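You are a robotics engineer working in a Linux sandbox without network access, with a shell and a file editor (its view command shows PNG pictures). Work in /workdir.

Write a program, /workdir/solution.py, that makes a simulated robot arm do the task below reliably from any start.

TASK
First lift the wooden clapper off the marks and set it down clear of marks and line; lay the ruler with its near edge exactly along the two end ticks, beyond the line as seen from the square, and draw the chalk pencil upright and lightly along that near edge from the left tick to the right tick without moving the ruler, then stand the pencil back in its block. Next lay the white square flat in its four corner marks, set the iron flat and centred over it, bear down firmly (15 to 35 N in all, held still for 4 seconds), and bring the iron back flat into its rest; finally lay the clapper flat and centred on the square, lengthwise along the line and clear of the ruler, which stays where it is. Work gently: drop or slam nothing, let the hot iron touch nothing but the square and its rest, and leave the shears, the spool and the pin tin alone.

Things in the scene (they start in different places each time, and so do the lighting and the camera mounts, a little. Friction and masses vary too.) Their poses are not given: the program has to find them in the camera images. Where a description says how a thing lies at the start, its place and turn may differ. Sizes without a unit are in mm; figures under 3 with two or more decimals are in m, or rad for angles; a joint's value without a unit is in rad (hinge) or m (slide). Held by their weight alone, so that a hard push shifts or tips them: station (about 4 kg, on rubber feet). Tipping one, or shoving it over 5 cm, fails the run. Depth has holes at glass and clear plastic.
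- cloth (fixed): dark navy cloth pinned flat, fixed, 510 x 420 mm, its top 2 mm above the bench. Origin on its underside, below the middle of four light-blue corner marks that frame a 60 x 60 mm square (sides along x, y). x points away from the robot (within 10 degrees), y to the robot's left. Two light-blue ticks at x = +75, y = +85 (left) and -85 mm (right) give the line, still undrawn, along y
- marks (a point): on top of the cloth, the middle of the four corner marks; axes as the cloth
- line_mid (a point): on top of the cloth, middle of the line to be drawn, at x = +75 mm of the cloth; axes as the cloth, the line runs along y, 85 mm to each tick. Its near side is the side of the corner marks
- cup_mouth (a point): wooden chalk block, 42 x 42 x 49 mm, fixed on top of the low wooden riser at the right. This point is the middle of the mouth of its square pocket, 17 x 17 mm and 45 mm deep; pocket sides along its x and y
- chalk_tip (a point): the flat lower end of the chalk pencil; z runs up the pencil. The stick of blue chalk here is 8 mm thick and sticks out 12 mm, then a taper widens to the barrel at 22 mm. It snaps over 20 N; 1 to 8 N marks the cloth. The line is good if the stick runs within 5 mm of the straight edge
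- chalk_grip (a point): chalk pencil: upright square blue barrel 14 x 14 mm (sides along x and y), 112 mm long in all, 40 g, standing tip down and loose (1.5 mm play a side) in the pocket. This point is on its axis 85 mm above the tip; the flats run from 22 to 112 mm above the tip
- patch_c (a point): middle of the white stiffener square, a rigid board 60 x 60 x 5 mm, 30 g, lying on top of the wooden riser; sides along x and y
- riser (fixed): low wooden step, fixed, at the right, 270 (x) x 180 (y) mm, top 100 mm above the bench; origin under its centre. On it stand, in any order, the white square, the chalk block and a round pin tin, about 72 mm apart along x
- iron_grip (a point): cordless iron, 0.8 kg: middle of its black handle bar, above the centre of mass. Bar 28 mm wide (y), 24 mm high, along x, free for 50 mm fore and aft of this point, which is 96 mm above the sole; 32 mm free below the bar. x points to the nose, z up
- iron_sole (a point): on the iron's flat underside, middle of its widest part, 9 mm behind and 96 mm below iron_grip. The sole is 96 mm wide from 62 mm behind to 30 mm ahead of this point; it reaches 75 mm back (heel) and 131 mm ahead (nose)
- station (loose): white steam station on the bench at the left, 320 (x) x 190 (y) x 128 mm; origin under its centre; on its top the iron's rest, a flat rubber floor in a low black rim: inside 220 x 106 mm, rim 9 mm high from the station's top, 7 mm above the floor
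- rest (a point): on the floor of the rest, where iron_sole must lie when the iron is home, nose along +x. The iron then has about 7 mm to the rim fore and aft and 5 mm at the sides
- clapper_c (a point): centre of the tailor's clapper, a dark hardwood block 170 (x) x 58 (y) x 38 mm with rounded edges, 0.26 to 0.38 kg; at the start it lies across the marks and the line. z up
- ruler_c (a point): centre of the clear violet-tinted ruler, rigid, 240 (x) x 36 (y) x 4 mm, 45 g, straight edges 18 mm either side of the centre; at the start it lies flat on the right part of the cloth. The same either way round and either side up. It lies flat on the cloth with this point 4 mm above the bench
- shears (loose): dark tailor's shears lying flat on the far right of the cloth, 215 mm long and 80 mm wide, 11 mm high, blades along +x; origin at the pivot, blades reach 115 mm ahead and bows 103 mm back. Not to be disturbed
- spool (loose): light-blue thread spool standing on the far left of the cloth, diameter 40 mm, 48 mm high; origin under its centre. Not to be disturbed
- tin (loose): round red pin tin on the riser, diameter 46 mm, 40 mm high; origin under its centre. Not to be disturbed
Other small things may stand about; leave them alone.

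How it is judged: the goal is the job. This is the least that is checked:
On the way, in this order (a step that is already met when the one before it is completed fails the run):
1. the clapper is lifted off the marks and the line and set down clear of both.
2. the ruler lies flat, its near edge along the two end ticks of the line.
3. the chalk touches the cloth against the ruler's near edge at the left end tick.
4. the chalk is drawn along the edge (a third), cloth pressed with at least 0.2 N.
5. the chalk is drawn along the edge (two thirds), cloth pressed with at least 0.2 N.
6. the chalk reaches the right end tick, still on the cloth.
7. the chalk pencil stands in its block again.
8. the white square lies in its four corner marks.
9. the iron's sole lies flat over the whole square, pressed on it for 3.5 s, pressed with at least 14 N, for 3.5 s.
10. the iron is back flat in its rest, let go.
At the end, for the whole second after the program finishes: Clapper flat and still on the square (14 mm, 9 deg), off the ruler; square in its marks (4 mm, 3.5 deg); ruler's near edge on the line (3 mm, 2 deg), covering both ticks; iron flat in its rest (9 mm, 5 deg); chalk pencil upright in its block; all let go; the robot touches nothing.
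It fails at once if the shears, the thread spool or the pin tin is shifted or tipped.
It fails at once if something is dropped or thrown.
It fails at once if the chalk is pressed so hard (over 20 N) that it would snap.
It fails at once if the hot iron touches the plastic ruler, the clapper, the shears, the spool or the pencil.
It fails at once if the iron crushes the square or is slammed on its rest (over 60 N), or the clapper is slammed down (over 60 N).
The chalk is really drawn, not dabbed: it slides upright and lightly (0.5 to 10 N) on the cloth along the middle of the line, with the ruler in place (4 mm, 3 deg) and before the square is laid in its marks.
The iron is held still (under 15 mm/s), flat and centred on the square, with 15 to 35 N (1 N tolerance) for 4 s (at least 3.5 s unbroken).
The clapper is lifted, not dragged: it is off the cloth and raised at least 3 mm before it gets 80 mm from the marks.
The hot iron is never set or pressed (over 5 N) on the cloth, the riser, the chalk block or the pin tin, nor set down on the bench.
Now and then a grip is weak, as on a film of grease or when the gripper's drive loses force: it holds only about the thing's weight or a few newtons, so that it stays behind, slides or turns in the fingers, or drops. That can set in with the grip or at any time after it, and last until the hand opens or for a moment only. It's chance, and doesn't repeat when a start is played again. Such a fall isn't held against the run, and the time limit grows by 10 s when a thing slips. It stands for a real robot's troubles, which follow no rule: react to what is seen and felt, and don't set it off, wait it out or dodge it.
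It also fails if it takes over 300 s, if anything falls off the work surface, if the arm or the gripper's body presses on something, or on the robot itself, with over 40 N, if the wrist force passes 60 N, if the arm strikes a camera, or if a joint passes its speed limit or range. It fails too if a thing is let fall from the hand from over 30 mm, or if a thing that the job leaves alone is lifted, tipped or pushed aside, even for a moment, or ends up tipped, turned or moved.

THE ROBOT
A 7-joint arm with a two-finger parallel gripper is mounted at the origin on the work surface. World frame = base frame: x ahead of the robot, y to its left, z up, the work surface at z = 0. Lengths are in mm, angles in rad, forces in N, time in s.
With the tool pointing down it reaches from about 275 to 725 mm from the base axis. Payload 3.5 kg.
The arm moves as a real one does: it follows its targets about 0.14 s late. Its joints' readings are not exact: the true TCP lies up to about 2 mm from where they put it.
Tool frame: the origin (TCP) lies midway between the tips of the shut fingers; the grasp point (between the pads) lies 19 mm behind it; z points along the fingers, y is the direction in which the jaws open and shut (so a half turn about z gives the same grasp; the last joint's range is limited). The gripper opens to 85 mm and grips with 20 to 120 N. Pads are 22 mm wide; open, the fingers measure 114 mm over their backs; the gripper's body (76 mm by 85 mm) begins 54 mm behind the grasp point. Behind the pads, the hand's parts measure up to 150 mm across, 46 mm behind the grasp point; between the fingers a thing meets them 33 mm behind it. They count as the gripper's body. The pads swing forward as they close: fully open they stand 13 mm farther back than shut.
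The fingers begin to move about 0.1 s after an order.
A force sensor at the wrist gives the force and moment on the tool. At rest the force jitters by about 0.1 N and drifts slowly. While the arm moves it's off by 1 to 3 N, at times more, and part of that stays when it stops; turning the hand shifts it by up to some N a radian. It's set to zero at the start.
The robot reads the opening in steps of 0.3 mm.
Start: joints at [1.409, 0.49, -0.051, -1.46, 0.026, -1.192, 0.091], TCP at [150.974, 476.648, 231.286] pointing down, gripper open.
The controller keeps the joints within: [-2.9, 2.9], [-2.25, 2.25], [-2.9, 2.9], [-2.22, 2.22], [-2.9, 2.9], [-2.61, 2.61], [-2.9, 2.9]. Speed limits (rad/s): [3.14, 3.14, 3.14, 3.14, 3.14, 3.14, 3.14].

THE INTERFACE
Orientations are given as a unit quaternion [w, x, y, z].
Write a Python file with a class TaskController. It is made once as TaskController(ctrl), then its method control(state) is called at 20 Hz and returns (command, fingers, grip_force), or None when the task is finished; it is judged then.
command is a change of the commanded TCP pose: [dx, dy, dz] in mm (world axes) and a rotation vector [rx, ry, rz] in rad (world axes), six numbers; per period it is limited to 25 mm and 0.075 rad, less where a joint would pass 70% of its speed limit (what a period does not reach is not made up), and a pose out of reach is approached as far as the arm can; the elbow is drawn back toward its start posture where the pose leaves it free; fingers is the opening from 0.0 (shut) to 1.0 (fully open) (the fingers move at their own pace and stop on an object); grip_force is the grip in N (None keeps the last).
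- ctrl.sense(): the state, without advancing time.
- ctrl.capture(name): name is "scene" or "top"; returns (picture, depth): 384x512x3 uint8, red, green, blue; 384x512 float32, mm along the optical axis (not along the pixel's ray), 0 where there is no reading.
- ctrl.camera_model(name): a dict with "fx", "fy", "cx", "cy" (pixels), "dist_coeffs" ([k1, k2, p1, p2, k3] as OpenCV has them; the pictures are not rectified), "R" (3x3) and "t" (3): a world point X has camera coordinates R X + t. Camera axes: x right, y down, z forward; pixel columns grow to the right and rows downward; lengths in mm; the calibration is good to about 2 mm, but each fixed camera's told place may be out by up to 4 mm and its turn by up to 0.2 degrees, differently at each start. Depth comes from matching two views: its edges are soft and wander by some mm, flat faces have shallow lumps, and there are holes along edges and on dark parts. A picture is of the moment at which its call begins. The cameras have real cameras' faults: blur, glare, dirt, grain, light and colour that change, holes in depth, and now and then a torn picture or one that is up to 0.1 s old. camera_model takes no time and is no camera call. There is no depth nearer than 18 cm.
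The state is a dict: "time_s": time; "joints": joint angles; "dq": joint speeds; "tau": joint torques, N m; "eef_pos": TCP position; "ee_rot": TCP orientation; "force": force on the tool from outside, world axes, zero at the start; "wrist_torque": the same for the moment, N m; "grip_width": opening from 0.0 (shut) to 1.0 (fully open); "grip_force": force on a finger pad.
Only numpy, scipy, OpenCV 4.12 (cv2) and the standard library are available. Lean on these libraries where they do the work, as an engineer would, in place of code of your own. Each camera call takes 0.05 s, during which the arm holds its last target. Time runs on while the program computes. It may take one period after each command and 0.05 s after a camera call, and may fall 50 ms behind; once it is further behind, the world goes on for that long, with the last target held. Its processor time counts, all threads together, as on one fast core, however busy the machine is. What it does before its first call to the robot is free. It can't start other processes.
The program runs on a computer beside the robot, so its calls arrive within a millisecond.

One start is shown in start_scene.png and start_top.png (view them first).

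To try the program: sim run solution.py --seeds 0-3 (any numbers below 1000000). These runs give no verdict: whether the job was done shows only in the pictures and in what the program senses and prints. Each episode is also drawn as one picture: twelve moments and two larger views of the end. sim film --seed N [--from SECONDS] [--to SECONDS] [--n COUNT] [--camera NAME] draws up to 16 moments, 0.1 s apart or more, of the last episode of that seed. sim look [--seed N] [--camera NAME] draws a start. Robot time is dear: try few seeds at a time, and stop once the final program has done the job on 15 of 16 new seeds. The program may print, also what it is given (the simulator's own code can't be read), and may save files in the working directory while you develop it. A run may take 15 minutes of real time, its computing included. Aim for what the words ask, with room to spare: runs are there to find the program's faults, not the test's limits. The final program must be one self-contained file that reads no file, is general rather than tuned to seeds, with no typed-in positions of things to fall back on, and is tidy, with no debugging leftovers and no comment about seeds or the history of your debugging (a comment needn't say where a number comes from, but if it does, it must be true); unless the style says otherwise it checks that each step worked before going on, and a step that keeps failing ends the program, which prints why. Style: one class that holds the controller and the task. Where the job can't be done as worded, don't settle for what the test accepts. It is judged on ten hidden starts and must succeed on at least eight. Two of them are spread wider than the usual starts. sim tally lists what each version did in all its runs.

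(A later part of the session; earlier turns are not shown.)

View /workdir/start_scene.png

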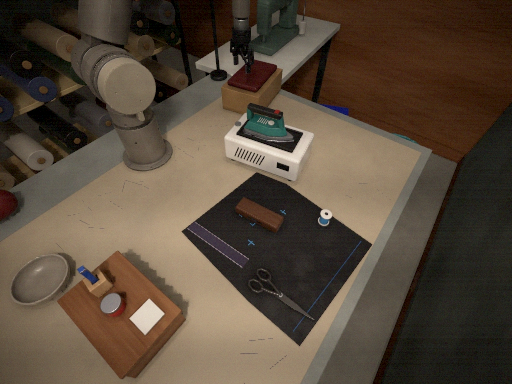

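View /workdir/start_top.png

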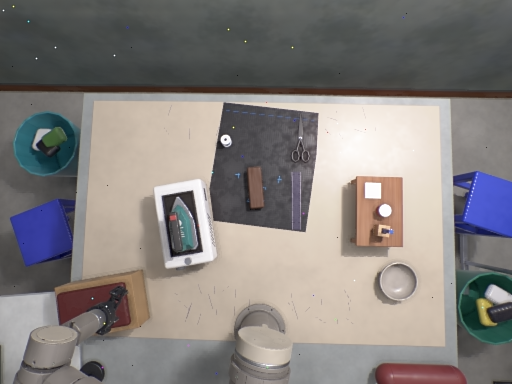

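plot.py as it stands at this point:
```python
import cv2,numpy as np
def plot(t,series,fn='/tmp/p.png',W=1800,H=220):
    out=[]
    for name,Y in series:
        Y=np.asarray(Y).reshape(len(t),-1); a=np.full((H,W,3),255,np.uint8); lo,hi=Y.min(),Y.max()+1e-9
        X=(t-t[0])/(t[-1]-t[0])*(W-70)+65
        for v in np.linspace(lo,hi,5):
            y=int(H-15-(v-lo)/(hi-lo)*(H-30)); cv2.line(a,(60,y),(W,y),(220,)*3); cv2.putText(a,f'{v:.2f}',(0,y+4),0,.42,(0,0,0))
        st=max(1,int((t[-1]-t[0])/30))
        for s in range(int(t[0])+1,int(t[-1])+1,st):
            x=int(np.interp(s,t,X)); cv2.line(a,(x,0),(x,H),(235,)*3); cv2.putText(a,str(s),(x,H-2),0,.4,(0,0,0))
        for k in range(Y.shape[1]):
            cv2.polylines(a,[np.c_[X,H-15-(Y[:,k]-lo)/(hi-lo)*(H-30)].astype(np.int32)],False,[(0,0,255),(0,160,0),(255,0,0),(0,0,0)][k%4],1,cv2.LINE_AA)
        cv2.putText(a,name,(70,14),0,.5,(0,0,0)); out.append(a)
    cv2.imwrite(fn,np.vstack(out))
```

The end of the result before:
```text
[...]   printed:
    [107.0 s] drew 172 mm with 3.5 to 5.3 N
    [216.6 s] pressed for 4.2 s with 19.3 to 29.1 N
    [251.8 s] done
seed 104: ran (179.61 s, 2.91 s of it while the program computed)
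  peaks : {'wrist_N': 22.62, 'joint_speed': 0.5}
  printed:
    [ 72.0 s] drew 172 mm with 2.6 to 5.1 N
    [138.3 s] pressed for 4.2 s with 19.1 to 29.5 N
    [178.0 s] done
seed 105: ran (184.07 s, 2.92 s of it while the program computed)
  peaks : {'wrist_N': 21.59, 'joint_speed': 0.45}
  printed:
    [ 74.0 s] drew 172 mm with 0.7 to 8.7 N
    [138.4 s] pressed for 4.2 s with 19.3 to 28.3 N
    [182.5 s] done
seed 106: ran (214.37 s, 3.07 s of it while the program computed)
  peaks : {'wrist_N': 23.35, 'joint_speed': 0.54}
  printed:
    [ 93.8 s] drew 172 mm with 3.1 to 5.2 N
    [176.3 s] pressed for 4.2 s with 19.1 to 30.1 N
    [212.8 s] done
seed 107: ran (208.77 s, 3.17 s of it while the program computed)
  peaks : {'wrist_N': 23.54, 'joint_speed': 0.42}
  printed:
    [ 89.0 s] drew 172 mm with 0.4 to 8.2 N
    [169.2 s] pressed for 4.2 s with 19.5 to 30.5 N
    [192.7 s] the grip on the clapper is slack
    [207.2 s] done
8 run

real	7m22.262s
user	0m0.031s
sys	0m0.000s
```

```bash
cd /workdir && cp /tmp/o data/final_a.txt; awk '/^seed 10[2357]/{p=1} /^seed 10[0146]/{p=0} p' /tmp/o | head -220; sim tally | tail -3; ls -t pics | head
```

```text
seed 102: ran (194.69 s, 2.84 s of it while the program computed)
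  peaks (forces smoothed over 0.04 s; joint_speed as a share of its limit): {'wrist_N': 17.73, 'joint_speed': 0.46}
  printed:
    [  1.8 s] clearing the marks
    [ 22.0 s] laying the ruler
    [ 43.7 s] the ruler is off by -3.1, 0.5 mm and 0.1 deg
    [ 43.7 s] the pencil is off by -0.0, 0.0 mm and 0.0 deg
    [ 43.7 s] drawing the line
    [ 43.7 s] the ruler is off by -3.1, 0.5 mm and 0.1 deg
    [ 56.1 s] the chalk's tip is -2.3 mm ahead and 65.4 mm down
    [ 75.3 s] drew 172 mm with 0.6 to 8.4 N
    [ 79.5 s] the chalk's tip is -2.9 mm ahead and 60.5 mm down
    [ 96.9 s] the ruler is off by -2.9, 0.4 mm and 0.1 deg
    [ 98.2 s] the pencil is off by -0.1, -0.1 mm and 0.0 deg
    [ 98.2 s] laying the square
    [119.9 s] the square is off by -0.5, -3.3 mm and -0.0 deg
    [119.9 s] laying the square
    [134.3 s] the square is off by -0.2, 0.3 mm and 0.1 deg
    [134.3 s] the iron is off by 1.0, -2.2 mm and -1.8 deg
    [134.3 s] pressing
    [134.3 s] the ruler is off by -3.0, 0.5 mm and 0.1 deg
    [134.3 s] the square is off by -0.2, 0.3 mm and 0.1 deg
    [155.1 s] pressed for 4.2 s with 19.6 to 23.9 N
    [173.6 s] the iron is off by 1.3, -2.2 mm and -1.8 deg
    [173.6 s] laying the clapper
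    [173.6 s] the ruler is off by -2.9, 0.4 mm and 0.1 deg
    [173.6 s] the square is off by -0.2, 0.3 mm and 0.1 deg
    [193.1 s] the clapper is off by -1.5, 0.9 mm and 0.6 deg
    [193.1 s] the ruler is off by -3.1, 0.4 mm and 0.1 deg
    [193.1 s] done
seed 103: ran (253.38 s, 3.38 s of it while the program computed)
  peaks (forces smoothed over 0.04 s; joint_speed as a share of its limit): {'wrist_N': 22.15, 'joint_speed': 0.44}
  printed:
    [  1.8 s] clearing the marks
    [ 22.8 s] laying the ruler
    [ 36.7 s] laying the ruler
    [ 59.2 s] the ruler is off by 4.3, 2.4 mm and -0.1 deg
    [ 59.2 s] laying the ruler
    [ 76.5 s] the ruler is off by 0.2, -0.1 mm and -0.0 deg
    [ 76.5 s] the pencil is off by -0.2, 0.2 mm and 0.0 deg
    [ 76.5 s] drawing the line
    [ 76.5 s] the ruler is off by 0.2, -0.1 mm and -0.0 deg
    [ 87.4 s] the chalk's tip is 2.3 mm ahead and 69.2 mm down
    [107.0 s] drew 172 mm with 3.5 to 5.3 N
    [111.5 s] the chalk's tip is 2.7 mm ahead and 67.7 mm down
    [129.1 s] the ruler is off by 0.3, -0.1 mm and -0.0 deg
    [130.4 s] the pencil is off by 0.2, 0.1 mm and 0.0 deg
    [130.4 s] laying the square
    [151.0 s] the square is off by 0.6, 2.7 mm and -0.3 deg
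    [151.0 s] laying the square
    [166.6 s] the square is off by -0.1, -7.0 mm and 0.4 deg
    [166.6 s] laying the square
    [182.3 s] the square is off by -0.1, -1.1 mm and -0.0 deg
    [182.3 s] the iron is off by -1.7, 9.3 mm and 0.7 deg
    [182.3 s] pressing
    [196.7 s] the iron is off by -1.9, 4.6 mm and 0.8 deg
    [196.7 s] pressing
    [196.7 s] the ruler is off by -5.0, -0.1 mm and -0.0 deg
    [196.7 s] the square is off by -0.1, -1.1 mm and 0.1 deg
    [216.6 s] pressed for 4.2 s with 19.3 to 29.1 N
    [233.9 s] the iron is off by -0.4, 4.6 mm and 1.3 deg
    [233.9 s] laying the clapper
    [233.9 s] the ruler is off by 0.2, -0.1 mm and -0.0 deg
    [233.9 s] the square is off by -0.1, -1.1 mm and 0.0 deg
    [251.8 s] the clapper is off by -2.0, -0.3 mm and -0.6 deg
    [251.8 s] the ruler is off by -5.3, -0.1 mm and 0.0 deg
    [251.8 s] done
seed 105: ran (184.07 s, 2.92 s of it while the program computed)
  peaks (forces smoothed over 0.04 s; joint_speed as a share of its limit): {'wrist_N': 21.59, 'joint_speed': 0.45}
  printed:
    [  1.8 s] clearing the marks
    [ 25.3 s] laying the ruler
    [ 46.0 s] the ruler is off by 0.8, -0.2 mm and 0.0 deg
    [ 46.0 s] the pencil is off by -0.1, 0.1 mm and 0.0 deg
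    [ 46.0 s] drawing the line
    [ 46.0 s] the ruler is off by 0.8, -0.2 mm and 0.0 deg
    [ 55.6 s] the chalk's tip is -2.0 mm ahead and 63.7 mm down
    [ 74.0 s] drew 172 mm with 0.7 to 8.7 N
    [ 78.4 s] the chalk's tip is -0.7 mm ahead and 65.4 mm down
    [ 93.9 s] the ruler is off by 0.4, -0.2 mm and 0.0 deg
    [ 95.3 s] the pencil is off by 0.4, 0.1 mm and 0.0 deg
    [ 95.3 s] laying the square
    [115.3 s] the square is off by 0.7, -0.3 mm and -0.5 deg
    [115.3 s] the iron is off by 0.5, -2.7 mm and -0.8 deg
    [115.3 s] pressing
    [115.3 s] the ruler is off by 1.2, -0.2 mm and 0.0 deg
    [115.3 s] the square is off by 0.7, -0.3 mm and -0.5 deg
    [138.4 s] pressed for 4.2 s with 19.3 to 28.3 N
    [158.1 s] the iron is off by -0.5, -2.3 mm and -0.6 deg
    [158.1 s] laying the clapper
    [158.1 s] the ruler is off by 1.2, -0.2 mm and 0.1 deg
    [158.1 s] the square is off by 0.7, -0.3 mm and -0.6 deg
    [182.5 s] the clapper is off by 3.6, -1.6 mm and -0.0 deg
    [182.5 s] the ruler is off by 0.7, -0.2 mm and 0.0 deg
    [182.5 s] done
seed 107: ran (208.77 s, 3.17 s of it while the program computed)
  peaks (forces smoothed over 0.04 s; joint_speed as a share of its limit): {'wrist_N': 23.54, 'joint_speed': 0.42}
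  printed:
    [  1.8 s] clearing the marks
    [ 21.6 s] laying the ruler
    [ 42.3 s] the ruler is off by -2.0, -1.0 mm and -0.1 deg
    [ 42.3 s] laying the ruler
    [ 56.9 s] the ruler is off by -1.4, -0.4 mm and -0.0 deg
    [ 56.9 s] the pencil is off by 0.0, -0.0 mm and 0.0 deg
    [ 56.9 s] drawing the line
    [ 56.9 s] the ruler is off by -1.4, -0.4 mm and -0.0 deg
    [ 69.8 s] the chalk's tip is -3.1 mm ahead and 62.9 mm down
    [ 89.0 s] drew 172 mm with 0.4 to 8.2 N
    [ 93.1 s] the chalk's tip is -2.8 mm ahead and 64.8 mm down
    [111.7 s] the ruler is off by -1.3, -0.4 mm and -0.0 deg
    [113.1 s] the pencil is off by -0.8, -0.3 mm and 0.0 deg
    [113.1 s] laying the square
    [134.3 s] the square is off by 2.0, -2.0 mm and 0.2 deg
    [134.3 s] laying the square
    [148.7 s] the square is off by -0.8, 0.3 mm and -0.3 deg
    [148.7 s] the iron is off by -1.4, -2.0 mm and 0.6 deg
    [148.7 s] pressing
    [148.7 s] the ruler is off by -1.6, -0.4 mm and -0.0 deg
    [148.7 s] the square is off by -0.8, 0.3 mm and -0.3 deg
    [169.2 s] pressed for 4.2 s with 19.5 to 30.5 N
    [186.7 s] the iron is off by -2.2, -2.1 mm and 0.3 deg
    [186.7 s] laying the clapper
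    [186.7 s] the ruler is off by -1.4, -0.4 mm and -0.0 deg
    [186.7 s] the square is off by -0.8, 0.3 mm and -0.3 deg
    [192.7 s] the grip on the clapper is slack
    [207.2 s] the clapper is off by -2.9, 0.9 mm and -0.4 deg
    [207.2 s] the ruler is off by -1.5, -0.4 mm and -0.0 deg
    [207.2 s] done
seed 102 drawn, picture: /workdir/pics/film_68_102.png
seed 103 drawn, picture: /workdir/pics/film_68_103.png
seed 105 drawn, picture: /workdir/pics/film_68_105.png
seed 107 drawn, picture: /workdir/pics/film_68_107.png
8 run
version 12, logged.py: 8 runs, on seeds 10,14,16,23-27; peak wrist force 23 N, highest fall 0 mm, largest shift of a thing to be left alone 0 mm
version 13, exp.py: 5 runs, on seeds 7,12,23,26-27; peak wrist force 8 N, highest fall 0 mm, largest shift of a thing to be left alone 0 mm
version 14, solution.py as it stands: 8 runs, on seeds 100-107; peak wrist force 24 N, highest fall 0 mm, largest shift of a thing to be left alone 0 mm
film_68_107.png
film_68_106.png
film_68_105.png
film_68_104.png
film_68_103.png
film_68_102.png
film_68_101.png
film_68_100.png
film_60_27.png
film_60_26.png
```

```bash
cd /workdir && cat p_exp.py pd.py; cat logged.py p_exp.py > exp.py; sim run exp.py --seeds 102,105,107 > /tmp/o2; cat /tmp/o2
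```

View /workdir/pics/film_68_103.png

```text

_B3=TaskController
class TaskController(_B3):
    def _job(self):
        yield from self._move(z=TRAVEL_Z); yield from self._wait(.8); self._survey()
        yield from self._take_pencil(self.pocket,POCKET_Z)
        self.ruler=offset(self.cloth,125,0,np.pi/2)
        yield from self._fly(offset(self.cloth,75,0,np.pi/2))
        yield from self._stroke(66)
import pickle,sys; from plot import *
S=[]
for tag in sys.argv[1:]:
    d=pickle.load(open(f'data/run_{tag}.pkl','rb')); L=d['log']; c=d['vars']['cloth']
    k=np.where((L[:,15]<15)&(L[:,8]<75)&(L[:,8]>60)&(L[:,11]>2))[0][0]-10; L=L[k:k+260]; L=np.vstack([L]+[L[-1:]]*(260-len(L)))
    n=np.array([np.cos(c[2]),np.sin(c[2])]); a=(L[:,6:8]-c[:2])@n-66*np.r_[L[:4,-1],L[:-4,-1]]
    S+=[(f'{tag} F, lean',np.c_[L[:,11],L[:,-1]*57.3]),('across',np.clip(a-np.median(a),-1,1))]
plot(np.arange(260)*.05,S,H=180)
seed 102: ran (36.47 s, 0.37 s of it while the program computed)
  peaks (forces smoothed over 0.04 s; joint_speed as a share of its limit): {'wrist_N': 4.93, 'joint_speed': 0.24}
  printed:
    [ 10.3 s] the grip on the pencil is slack
    [ 34.5 s] drew 172 mm with 2.6 to 5.1 N
    LOG 13185 bias [0. 0.] [('pen', -0.2)]
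seed 105: ran (33.37 s, 0.38 s of it while the program computed)
  peaks (forces smoothed over 0.04 s; joint_speed as a share of its limit): {'wrist_N': 4.64, 'joint_speed': 0.28}
  printed:
    [ 31.4 s] drew 172 mm with 2.7 to 5.1 N
    LOG 25761 bias [0. 0.] [('pen', -0.1)]
seed 107: ran (35.69 s, 0.34 s of it while the program computed)
  peaks (forces smoothed over 0.04 s; joint_speed as a share of its limit): {'wrist_N': 8.04, 'joint_speed': 0.24}
  printed:
    [ 33.7 s] drew 172 mm with 1.2 to 8.0 N
    LOG 3807 bias [0. 0.] [('pen', -1.3)]
seed 102 drawn, picture: /workdir/pics/film_71_102.png
seed 105 drawn, picture: /workdir/pics/film_71_105.png
seed 107 drawn, picture: /workdir/pics/film_71_107.png
3 run
```

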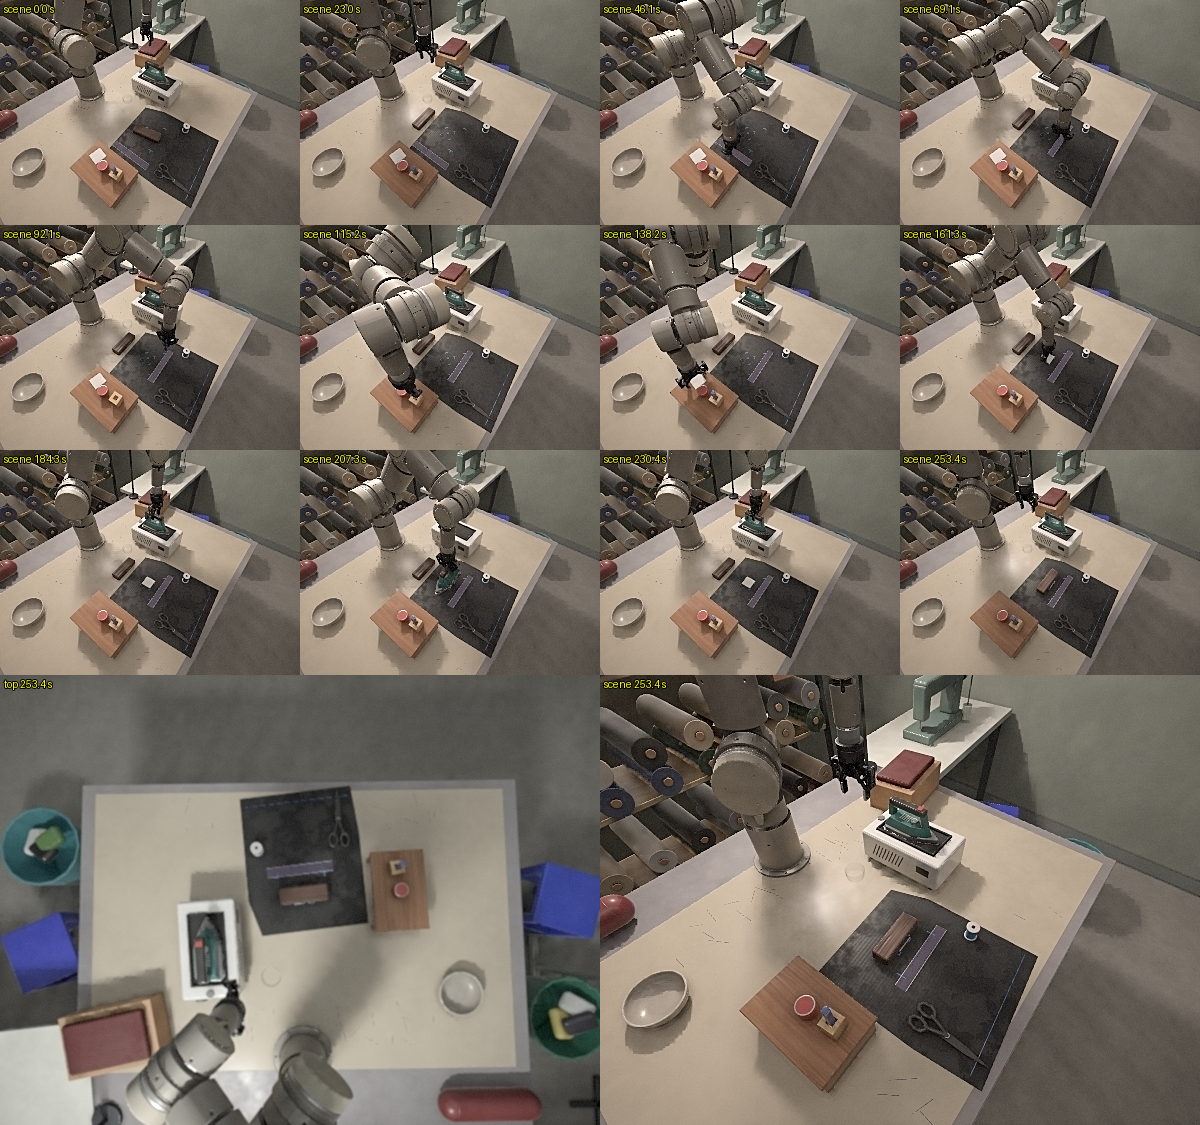

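```bash
cd /workdir && python3 pd.py 3807 13185 25761; sim run logged.py --seeds 102,103,105 > /tmp/o3; grep -v "snap" /tmp/o3 | cut -c1-220
```

View /tmp/p.png

```text
seed 102: ran (194.99 s, 2.99 s of it while the program computed)
  peaks (forces smoothed over 0.04 s; joint_speed as a share of its limit): {'wrist_N': 23.88, 'joint_speed': 0.46}
  printed:
    [  1.8 s] clearing the marks
    [ 21.9 s] laying the ruler
    [ 30.9 s] the grip on the ruler is slack
    [ 45.7 s] the ruler is off by -3.0, 0.6 mm and 0.1 deg
    [ 45.7 s] the pencil is off by -0.0, 0.0 mm and 0.0 deg
    [ 45.7 s] drawing the line
    [ 45.7 s] the ruler is off by -3.0, 0.6 mm and 0.1 deg
    [ 58.1 s] the chalk's tip is -2.5 mm ahead and 60.8 mm down
    [ 77.0 s] drew 172 mm with 0.8 to 8.9 N
    [ 81.2 s] the chalk's tip is -2.7 mm ahead and 63.5 mm down
    [ 98.6 s] the ruler is off by -2.8, 0.6 mm and 0.1 deg
    [100.0 s] the pencil is off by 0.1, -0.2 mm and 0.0 deg
    [100.0 s] laying the square
    [121.6 s] the square is off by -0.5, -3.3 mm and -0.0 deg
    [121.6 s] laying the square
    [135.9 s] the square is off by -0.1, 0.3 mm and 0.1 deg
    [135.9 s] the iron is off by 2.1, -1.8 mm and -0.6 deg
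    [135.9 s] pressing
    [135.9 s] the ruler is off by -3.1, 0.6 mm and 0.1 deg
    [135.9 s] the square is off by -0.1, 0.3 mm and 0.1 deg
    [156.6 s] pressed for 4.2 s with 19.0 to 30.7 N
    [174.6 s] the iron is off by 0.8, -2.1 mm and -1.4 deg
    [174.6 s] laying the clapper
    [174.6 s] the ruler is off by -3.2, 0.6 mm and 0.1 deg
    [174.6 s] the square is off by -0.1, 0.3 mm and 0.1 deg
    [193.4 s] the clapper is off by 0.1, 0.1 mm and 2.9 deg
    [193.4 s] the ruler is off by -3.1, 0.6 mm and 0.1 deg
    [193.4 s] done
    LOG 13185 bias [-0.96 -3.17] [('cla', 0.1), ('-', 0.4), ('rul', 1.0), ('pen', 1.7), ('pen', 2.1), ('-', 0.7), ('squ', 0.5), ('-', 0.4), ('squ', 0.7), ('iro', -0.4), ('iro', 0.4), ('cla', 0.7)]
seed 103: stopped at 286.10 s: the program stopped with an error, or used up its computing time (286.1 s, 3.5 s of it while the program computed)
  peaks (forces smoothed over 0.04 s; joint_speed as a share of its limit): {'wrist_N': 22.59, 'joint_speed': 0.44}
  printed:
    Traceback (most recent call last):
      File "/workdir/logged.py", line 1287, in control
    OSError: [Errno 27] File too large
    [  1.8 s] clearing the marks
    [ 22.8 s] laying the ruler
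    [ 36.7 s] laying the ruler
    [ 59.3 s] the ruler is off by 4.9, 2.4 mm and 0.0 deg
    [ 59.3 s] laying the ruler
    [ 76.6 s] the ruler is off by 0.9, -0.2 mm and -0.0 deg
    [ 76.6 s] the pencil is off by -0.2, 0.2 mm and 0.0 deg
    [ 76.6 s] drawing the line
    [ 76.6 s] the ruler is off by 0.9, -0.2 mm and -0.0 deg
    [ 87.8 s] the chalk's tip is 3.1 mm ahead and 67.6 mm down
    [106.8 s] drew 172 mm with 3.3 to 5.3 N
    [111.3 s] the chalk's tip is 2.9 mm ahead and 69.3 mm down
    [129.3 s] the ruler is off by 0.8, -0.1 mm and -0.0 deg
    [130.7 s] the pencil is off by -0.6, 0.6 mm and 0.0 deg
    [130.7 s] laying the square
       WEAK square 145.175
       weak ends 145.725
    [150.9 s] the square is off by -0.0, 2.8 mm and -0.4 deg
    [150.9 s] laying the square
    [166.4 s] the square is off by 0.1, -7.0 mm and 0.3 deg
    [166.4 s] laying the square
    [182.0 s] the square is off by -0.1, -7.1 mm and 0.1 deg
    [182.0 s] laying the square
    [197.9 s] the square is off by -0.1, -6.9 mm and -0.2 deg
    [197.9 s] laying the square
    [213.7 s] the square is off by -0.1, -1.1 mm and -0.0 deg
    [213.7 s] the iron is off by -1.9, 9.6 mm and 0.3 deg
    [213.7 s] pressing
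    [230.7 s] the iron is off by -0.8, 4.5 mm and 1.2 deg
    [230.7 s] pressing
    [230.7 s] the ruler is off by -5.6, -0.1 mm and -0.0 deg
    [230.7 s] the square is off by -0.1, -1.1 mm and 0.1 deg
    [250.6 s] pressed for 4.2 s with 19.5 to 29.8 N
    [267.9 s] the iron is off by -1.1, 4.1 mm and 1.2 deg
    [267.9 s] laying the clapper
    [267.9 s] the ruler is off by -6.0, -0.1 mm and -0.0 deg
    [267.9 s] the square is off by -0.1, -1.1 mm and 0.1 deg
    [285.8 s] the clapper is off by -1.4, -0.4 mm and -0.8 deg
    [285.8 s] the ruler is off by -5.5, -0.1 mm and -0.0 deg
    [285.8 s] done
seed 105: ran (188.54 s, 2.94 s of it while the program computed)
  peaks (forces smoothed over 0.04 s; joint_speed as a share of its limit): {'wrist_N': 20.34, 'joint_speed': 0.45}
  printed:
    [  1.8 s] clearing the marks
    [  9.6 s] the clapper slips; taking hold again
    [ 29.7 s] laying the ruler
    [ 50.3 s] the ruler is off by 0.9, -0.4 mm and -0.0 deg
    [ 50.3 s] the pencil is off by -0.1, 0.1 mm and 0.0 deg
    [ 50.3 s] drawing the line
    [ 50.3 s] the ruler is off by 0.9, -0.4 mm and -0.0 deg
    [ 59.9 s] the chalk's tip is -2.0 mm ahead and 62.2 mm down
    [ 78.3 s] drew 172 mm with 0.8 to 8.0 N
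    [ 82.7 s] the chalk's tip is -2.3 mm ahead and 60.8 mm down
    [ 97.9 s] the ruler is off by 1.1, -0.4 mm and -0.0 deg
    [ 99.2 s] the pencil is off by -0.1, -0.4 mm and 0.0 deg
    [ 99.2 s] laying the square
    [119.3 s] the square is off by 0.7, -0.3 mm and -0.6 deg
    [119.3 s] the iron is off by -1.4, -2.2 mm and -0.2 deg
    [119.3 s] pressing
    [119.3 s] the ruler is off by 0.8, -0.4 mm and -0.0 deg
    [119.3 s] the square is off by 0.7, -0.3 mm and -0.6 deg
    [143.5 s] pressed for 4.2 s with 19.1 to 27.2 N
    [162.6 s] the iron is off by -0.0, -2.2 mm and -0.1 deg
    [162.6 s] laying the clapper
    [162.6 s] the ruler is off by 0.7, -0.4 mm and -0.0 deg
    [162.6 s] the square is off by 0.7, -0.3 mm and -0.5 deg
    [187.0 s] the clapper is off by 3.8, -1.5 mm and 0.6 deg
    [187.0 s] the ruler is off by 0.9, -0.4 mm and -0.0 deg
    [187.0 s] done
    LOG 25761 bias [ 0.18 -0.33] [('cla', 8.2), ('cla', -0.1), ('-', 0.4), ('rul', 0.9), ('pen', 1.9), ('pen', 2.1), ('-', 0.6), ('squ', 0.7), ('iro', 2.9), ('iro', 3.9), ('cla', 0.5)]
seed 102 drawn, picture: /workdir/pics/film_74_102.png
seed 103 drawn, picture: /workdir/pics/film_74_103.png
seed 105 drawn, picture: /workdir/pics/film_74_105.png
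3 run
```

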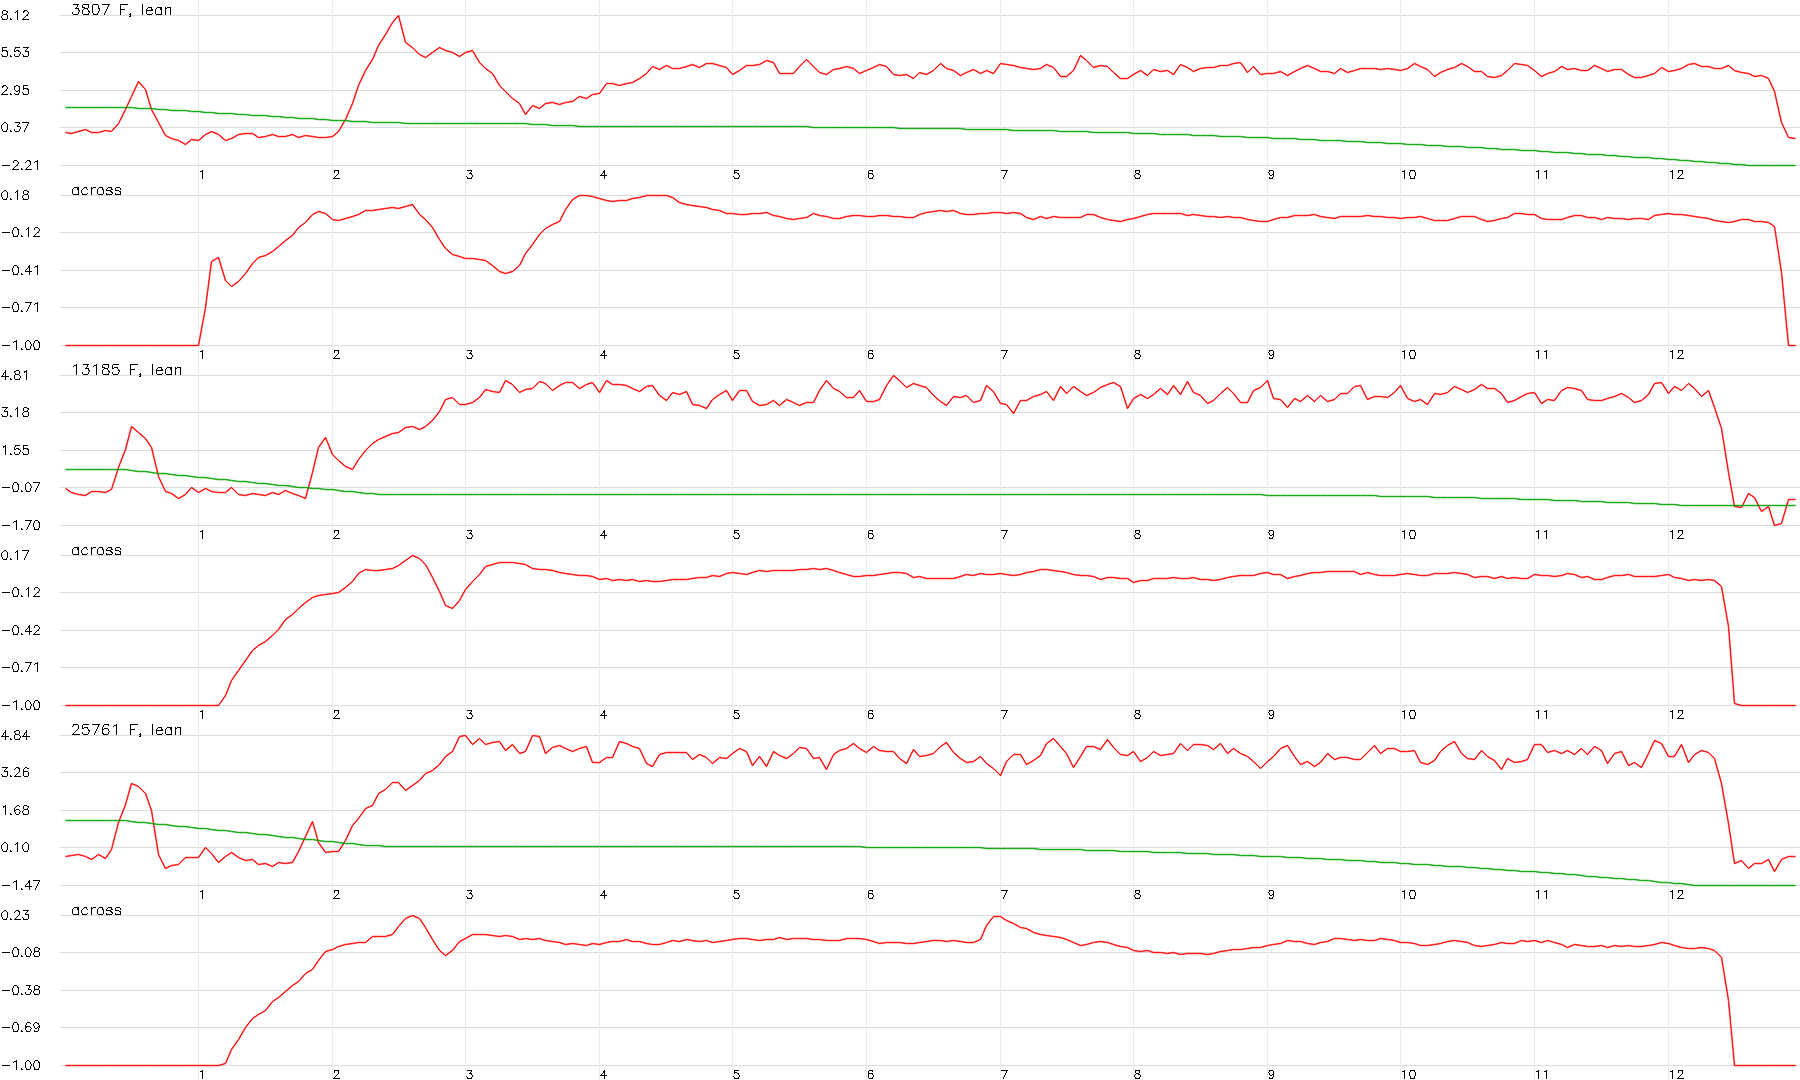

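```bash
cd /workdir && cat grab.py off.py; ls -la data | grep -v "run_" | head -8; du -sh data; python3 pd.py 13185 25761
```

View /tmp/p.png

```text
import numpy as np, pickle, time, os
class TaskController:
    def __init__(s, ctrl): s.c=ctrl
    def control(s, st):
        d={'state':st}
        for n in ('top','scene'):
            d[n+'_m']=s.c.camera_model(n); d[n]=[]
        for i in range(6):
            for n in ('top','scene'):
                d[n].append(s.c.capture(n))
        name='data/g_%d.pkl'%int(abs(d['top_m']['t'][0]*1e3))
        pickle.dump(d,open(name,'wb')); print('SAVED',name)

        return None
import sys,time; from dev import *
def build():
    ns={}; exec(open('solution.py').read(),ns); return ns
ns=build(); globals().update({k:v for k,v in ns.items() if not k.startswith('__')})
class Fake:
    def __init__(s,d): s.d=d; s.k={'top':0,'scene':0}
    def camera_model(s,n): return s.d[n+'_m']
    def capture(s,n): s.k[n]+=1; return s.d[n][s.k[n]%len(s.d[n])]
    def sense(s): return {'time_s':time.process_time()-s.t0}
def make(i):
    c=TaskController.__new__(TaskController); c.ctrl=Fake(load(i)); c.ctrl.t0=time.process_time()
    c.cams=[c._open_camera(n) for n in ('top','scene')]; c._snap(); c._register(); return c
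if __name__=='__main__':
  ims=[]
  for i in range(20):
    print('---',i); c=make(i)
    cl=c._find_clapper(); c.riser=c._find_riser(); rest=c._find_rest(); ir=c._find_iron(130,around(rest,180)); ru=c._find_ruler(); sq=c._find_square(100,around(c.riser,150)); pe=c._find_pencil()
    print('IRON rel',to_local(rest,ir[:2]).round(1),round(wrap(ir[2]-rest[2])/DEG,1),'PENC',to_local(c.riser,pe[:2]).round(1),'SQ',to_local(c.riser,sq[:2]).round(1))
    cam=c.cams[0]; a=cv2.resize(cam.rgb,None,fx=2,fy=2,interpolation=cv2.INTER_CUBIC)
    for p,o,z in ((c.cloth,CLOTH,2),(cl,box(170,58),40),(c.riser,box(270,180),100),(offset(rest,28,0),box(230,116),135),(ir,box(134,28),238),(ru,box(240,36),5),(sq,box(60,60),105),(pe,box(14,14),216)):
        cv2.polylines(a,[((c._project(cam,to_world(p,o),z)*2+.5)*16).astype(np.int32)],True,(0,255,0),1,8,4)
    ims.append(a[200:600,180:850])
  save('/tmp/a.png',np.vstack([np.hstack(ims[r*3:r*3+3]) for r in range(5)]))
def replay(tag,k):
    d=pickle.load(open(f'/workdir/data/run_{tag}.pkl','rb')); c=TaskController.__new__(TaskController)
    c.ctrl=Fake({'top_m':d['models'][0],'scene_m':d['models'][1]}); c.ctrl.t0=0
    c.cams=[c._open_camera(n) for n in ('top','scene')]; vars(c).update(d['vars'])
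    t,sn=d['snaps'][k]
    for cam,(R,C,s),(rgb,dep,h) in zip(c.cams,d['cams'],sn):
        cam.R,cam.centre,cam.depth_scale=R,C,s; cam.rgb=rgb.astype(np.float32); cam.grey=cam.rgb.mean(2); cam.depth=dep; cam.holes=h.astype(np.float32); c._lift_depth(cam)
    L=d['log']; c.row=L[max(np.searchsorted(L[:,0],t)-1,0)]; c.target=np.r_[c.row[1:6],0]; c.state={'time_s':t,'eef_pos':c.row[6:9]}; c.n=len(d['snaps'])
    return c
total 1143896
drwxr-xr-x 2 agent agent     4096 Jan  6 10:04 .
drwxr-xr-x 4 agent agent     4096 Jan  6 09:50 ..
-rw-r--r-- 1 agent agent   152400 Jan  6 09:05 exp.pkl
-rw-r--r-- 1 agent agent    13167 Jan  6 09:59 final_a.txt
-rw-r--r-- 1 agent agent 22023074 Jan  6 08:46 s0.pkl
-rw-r--r-- 1 agent agent 22023074 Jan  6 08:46 s1.pkl
-rw-r--r-- 1 agent agent 16517666 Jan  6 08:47 s10.pkl
1.1G	data
```

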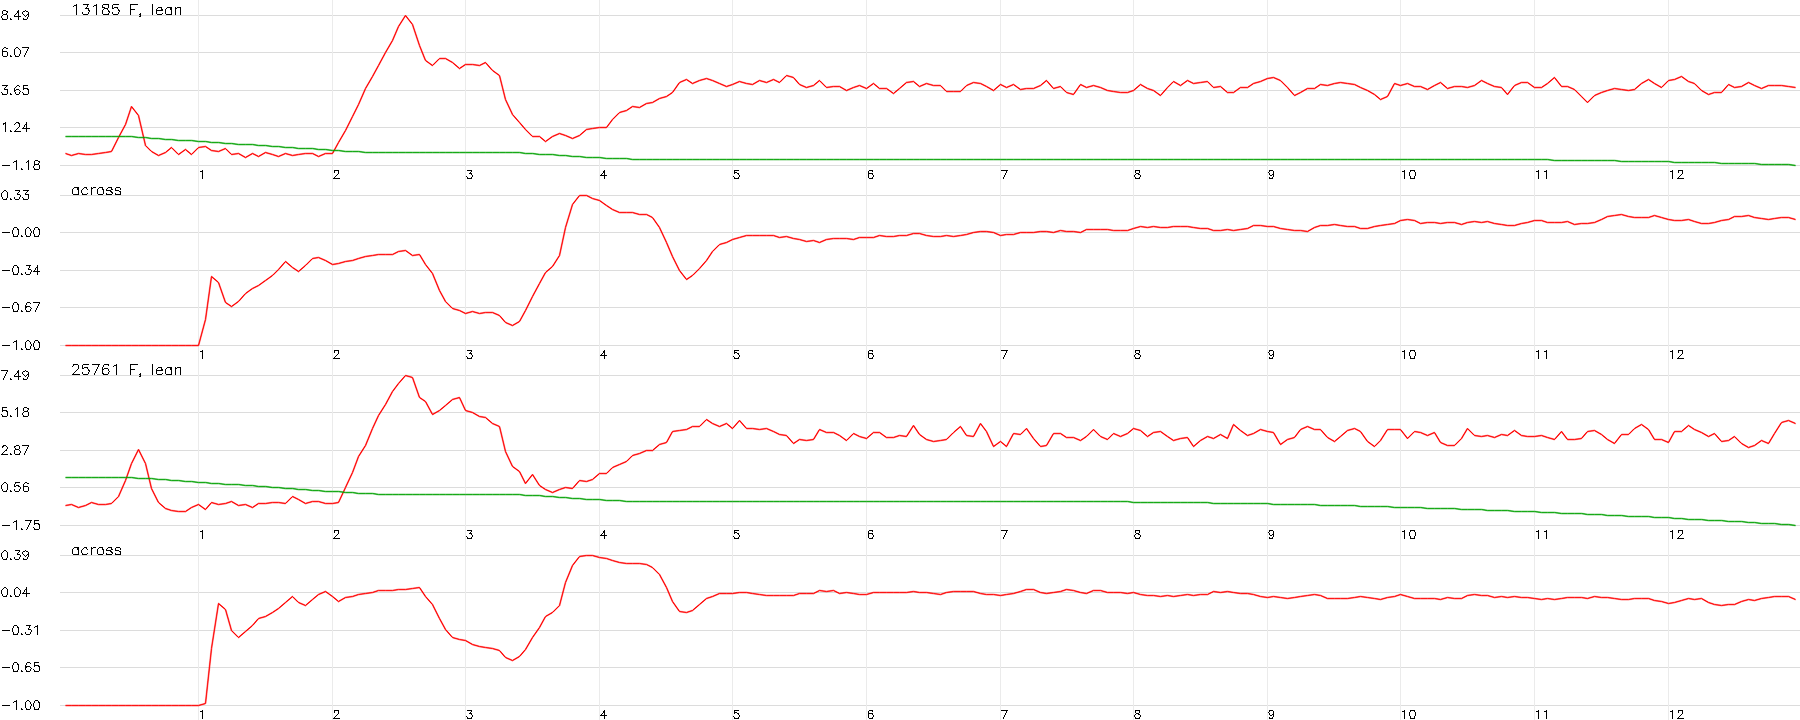

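```bash
cd /workdir && cat > pj.py <<'E'
import pickle,sys; from plot import *
d=pickle.load(open(f'data/run_{sys.argv[1]}.pkl','rb')); L=d['log']
k=np.where((L[:,15]<15)&(L[:,8]<75)&(L[:,8]>60)&(L[:,11]>2))[0][0]-10; L=L[k:k+120]
q=L[:,18:25]; dq=np.gradient(q,axis=0)/.05*1e3
plot(np.arange(len(L))*.05,[('F',L[:,11:12]),('z target/actual',L[:,[3,8]]),('q2,q4 mrad',(q[:,[1,3]]-q[0,[1,3]])*1e3),('dq2,dq4',dq[:,[1,3]]),('dq1,dq6',dq[:,[0,5]])],H=200)
E
python3 pj.py 13185; sim run grab.py --seeds 103 | grep SAVED; cat dev.py
```

View /tmp/p.png

```text
    SAVED data/g_18788.pkl
import pickle,cv2,numpy as np
def load(i): return pickle.load(open(f'/workdir/data/s{i}.pkl','rb'))
def K(m): return np.array([[m['fx'],0,m['cx']],[0,m['fy'],m['cy']],[0,0,1]])
def proj(m,P):
    c=P@m['R'].T+m['t']; x=c[...,0]/c[...,2]; y=c[...,1]/c[...,2]; k1,k2,p1,p2,k3=m['dist_coeffs']; r=x*x+y*y
    f=1+r*(k1+r*(k2+r*k3))
    return np.stack([m['fx']*(x*f+2*p1*x*y+p2*(r+2*x*x))+m['cx'],m['fy']*(y*f+p1*(r+2*y*y)+2*p2*x*y)+m['cy']],-1)
def avg(fr):
    im=np.mean([f[0] for f in fr],0).astype(np.float32)
    D=np.array([f[1] for f in fr]); n=(D>0).sum(0); return im,np.where(n>0,D.sum(0)/np.maximum(n,1),0)
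def ortho(m,im,z,x0,x1,y0,y1,res=1):
    X,Y=np.meshgrid(np.arange(x1,x0,-res),np.arange(y1,y0,-res),indexing='ij')
    uv=proj(m,np.stack([X,Y,X*0+z],-1)).astype(np.float32)
    return cv2.remap(im,uv[...,0],uv[...,1],cv2.INTER_CUBIC)
def cloud(m,D):
    v,u=np.mgrid[:384,:512]; p=cv2.undistortPoints(np.stack([u,v],-1).reshape(-1,1,2).astype(np.float64),K(m),m['dist_coeffs']).reshape(384,512,2)
    c=np.dstack([p,np.ones((384,512))])*D[...,None]; P=(c-m['t'])@m['R']; P[D==0]=np.nan; return P
def save(n,a): cv2.imwrite(n,np.clip(a,0,255).astype(np.uint8)[...,::-1])
from scipy.spatial.transform import Rotation as Ro
from scipy.optimize import least_squares
def level(m,D,verbose=False):
    P=cloud(m,D); ok=(np.abs(P[...,2])<12)&(P[...,0]>50)&(P[...,0]<950)&(np.abs(P[...,1])<750)
    Q=P[ok]; C=-m['R'].T@m['t']
    A=np.c_[Q[:,0]-C[0],Q[:,1]-C[1],np.ones(len(Q))]; w=np.ones(len(Q),bool)
    for k in range(4):
        s=np.linalg.lstsq(A[w],Q[w,2],rcond=None)[0]; r=Q[:,2]-A@s; w=np.abs(r)<2.5*r[w].std()
    if verbose: print('tilt deg',np.degrees(s[:2]).round(3),'z',s[2].round(2),'sd',r[w].std().round(2),end=' | ')
    Rr=Ro.from_rotvec([-s[1],s[0],0]).as_matrix()
    m=dict(m); m['R']=m['R']@Rr.T; C2=C-[0,0,s[2]]; m['t']=-m['R']@C2
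    return m
```

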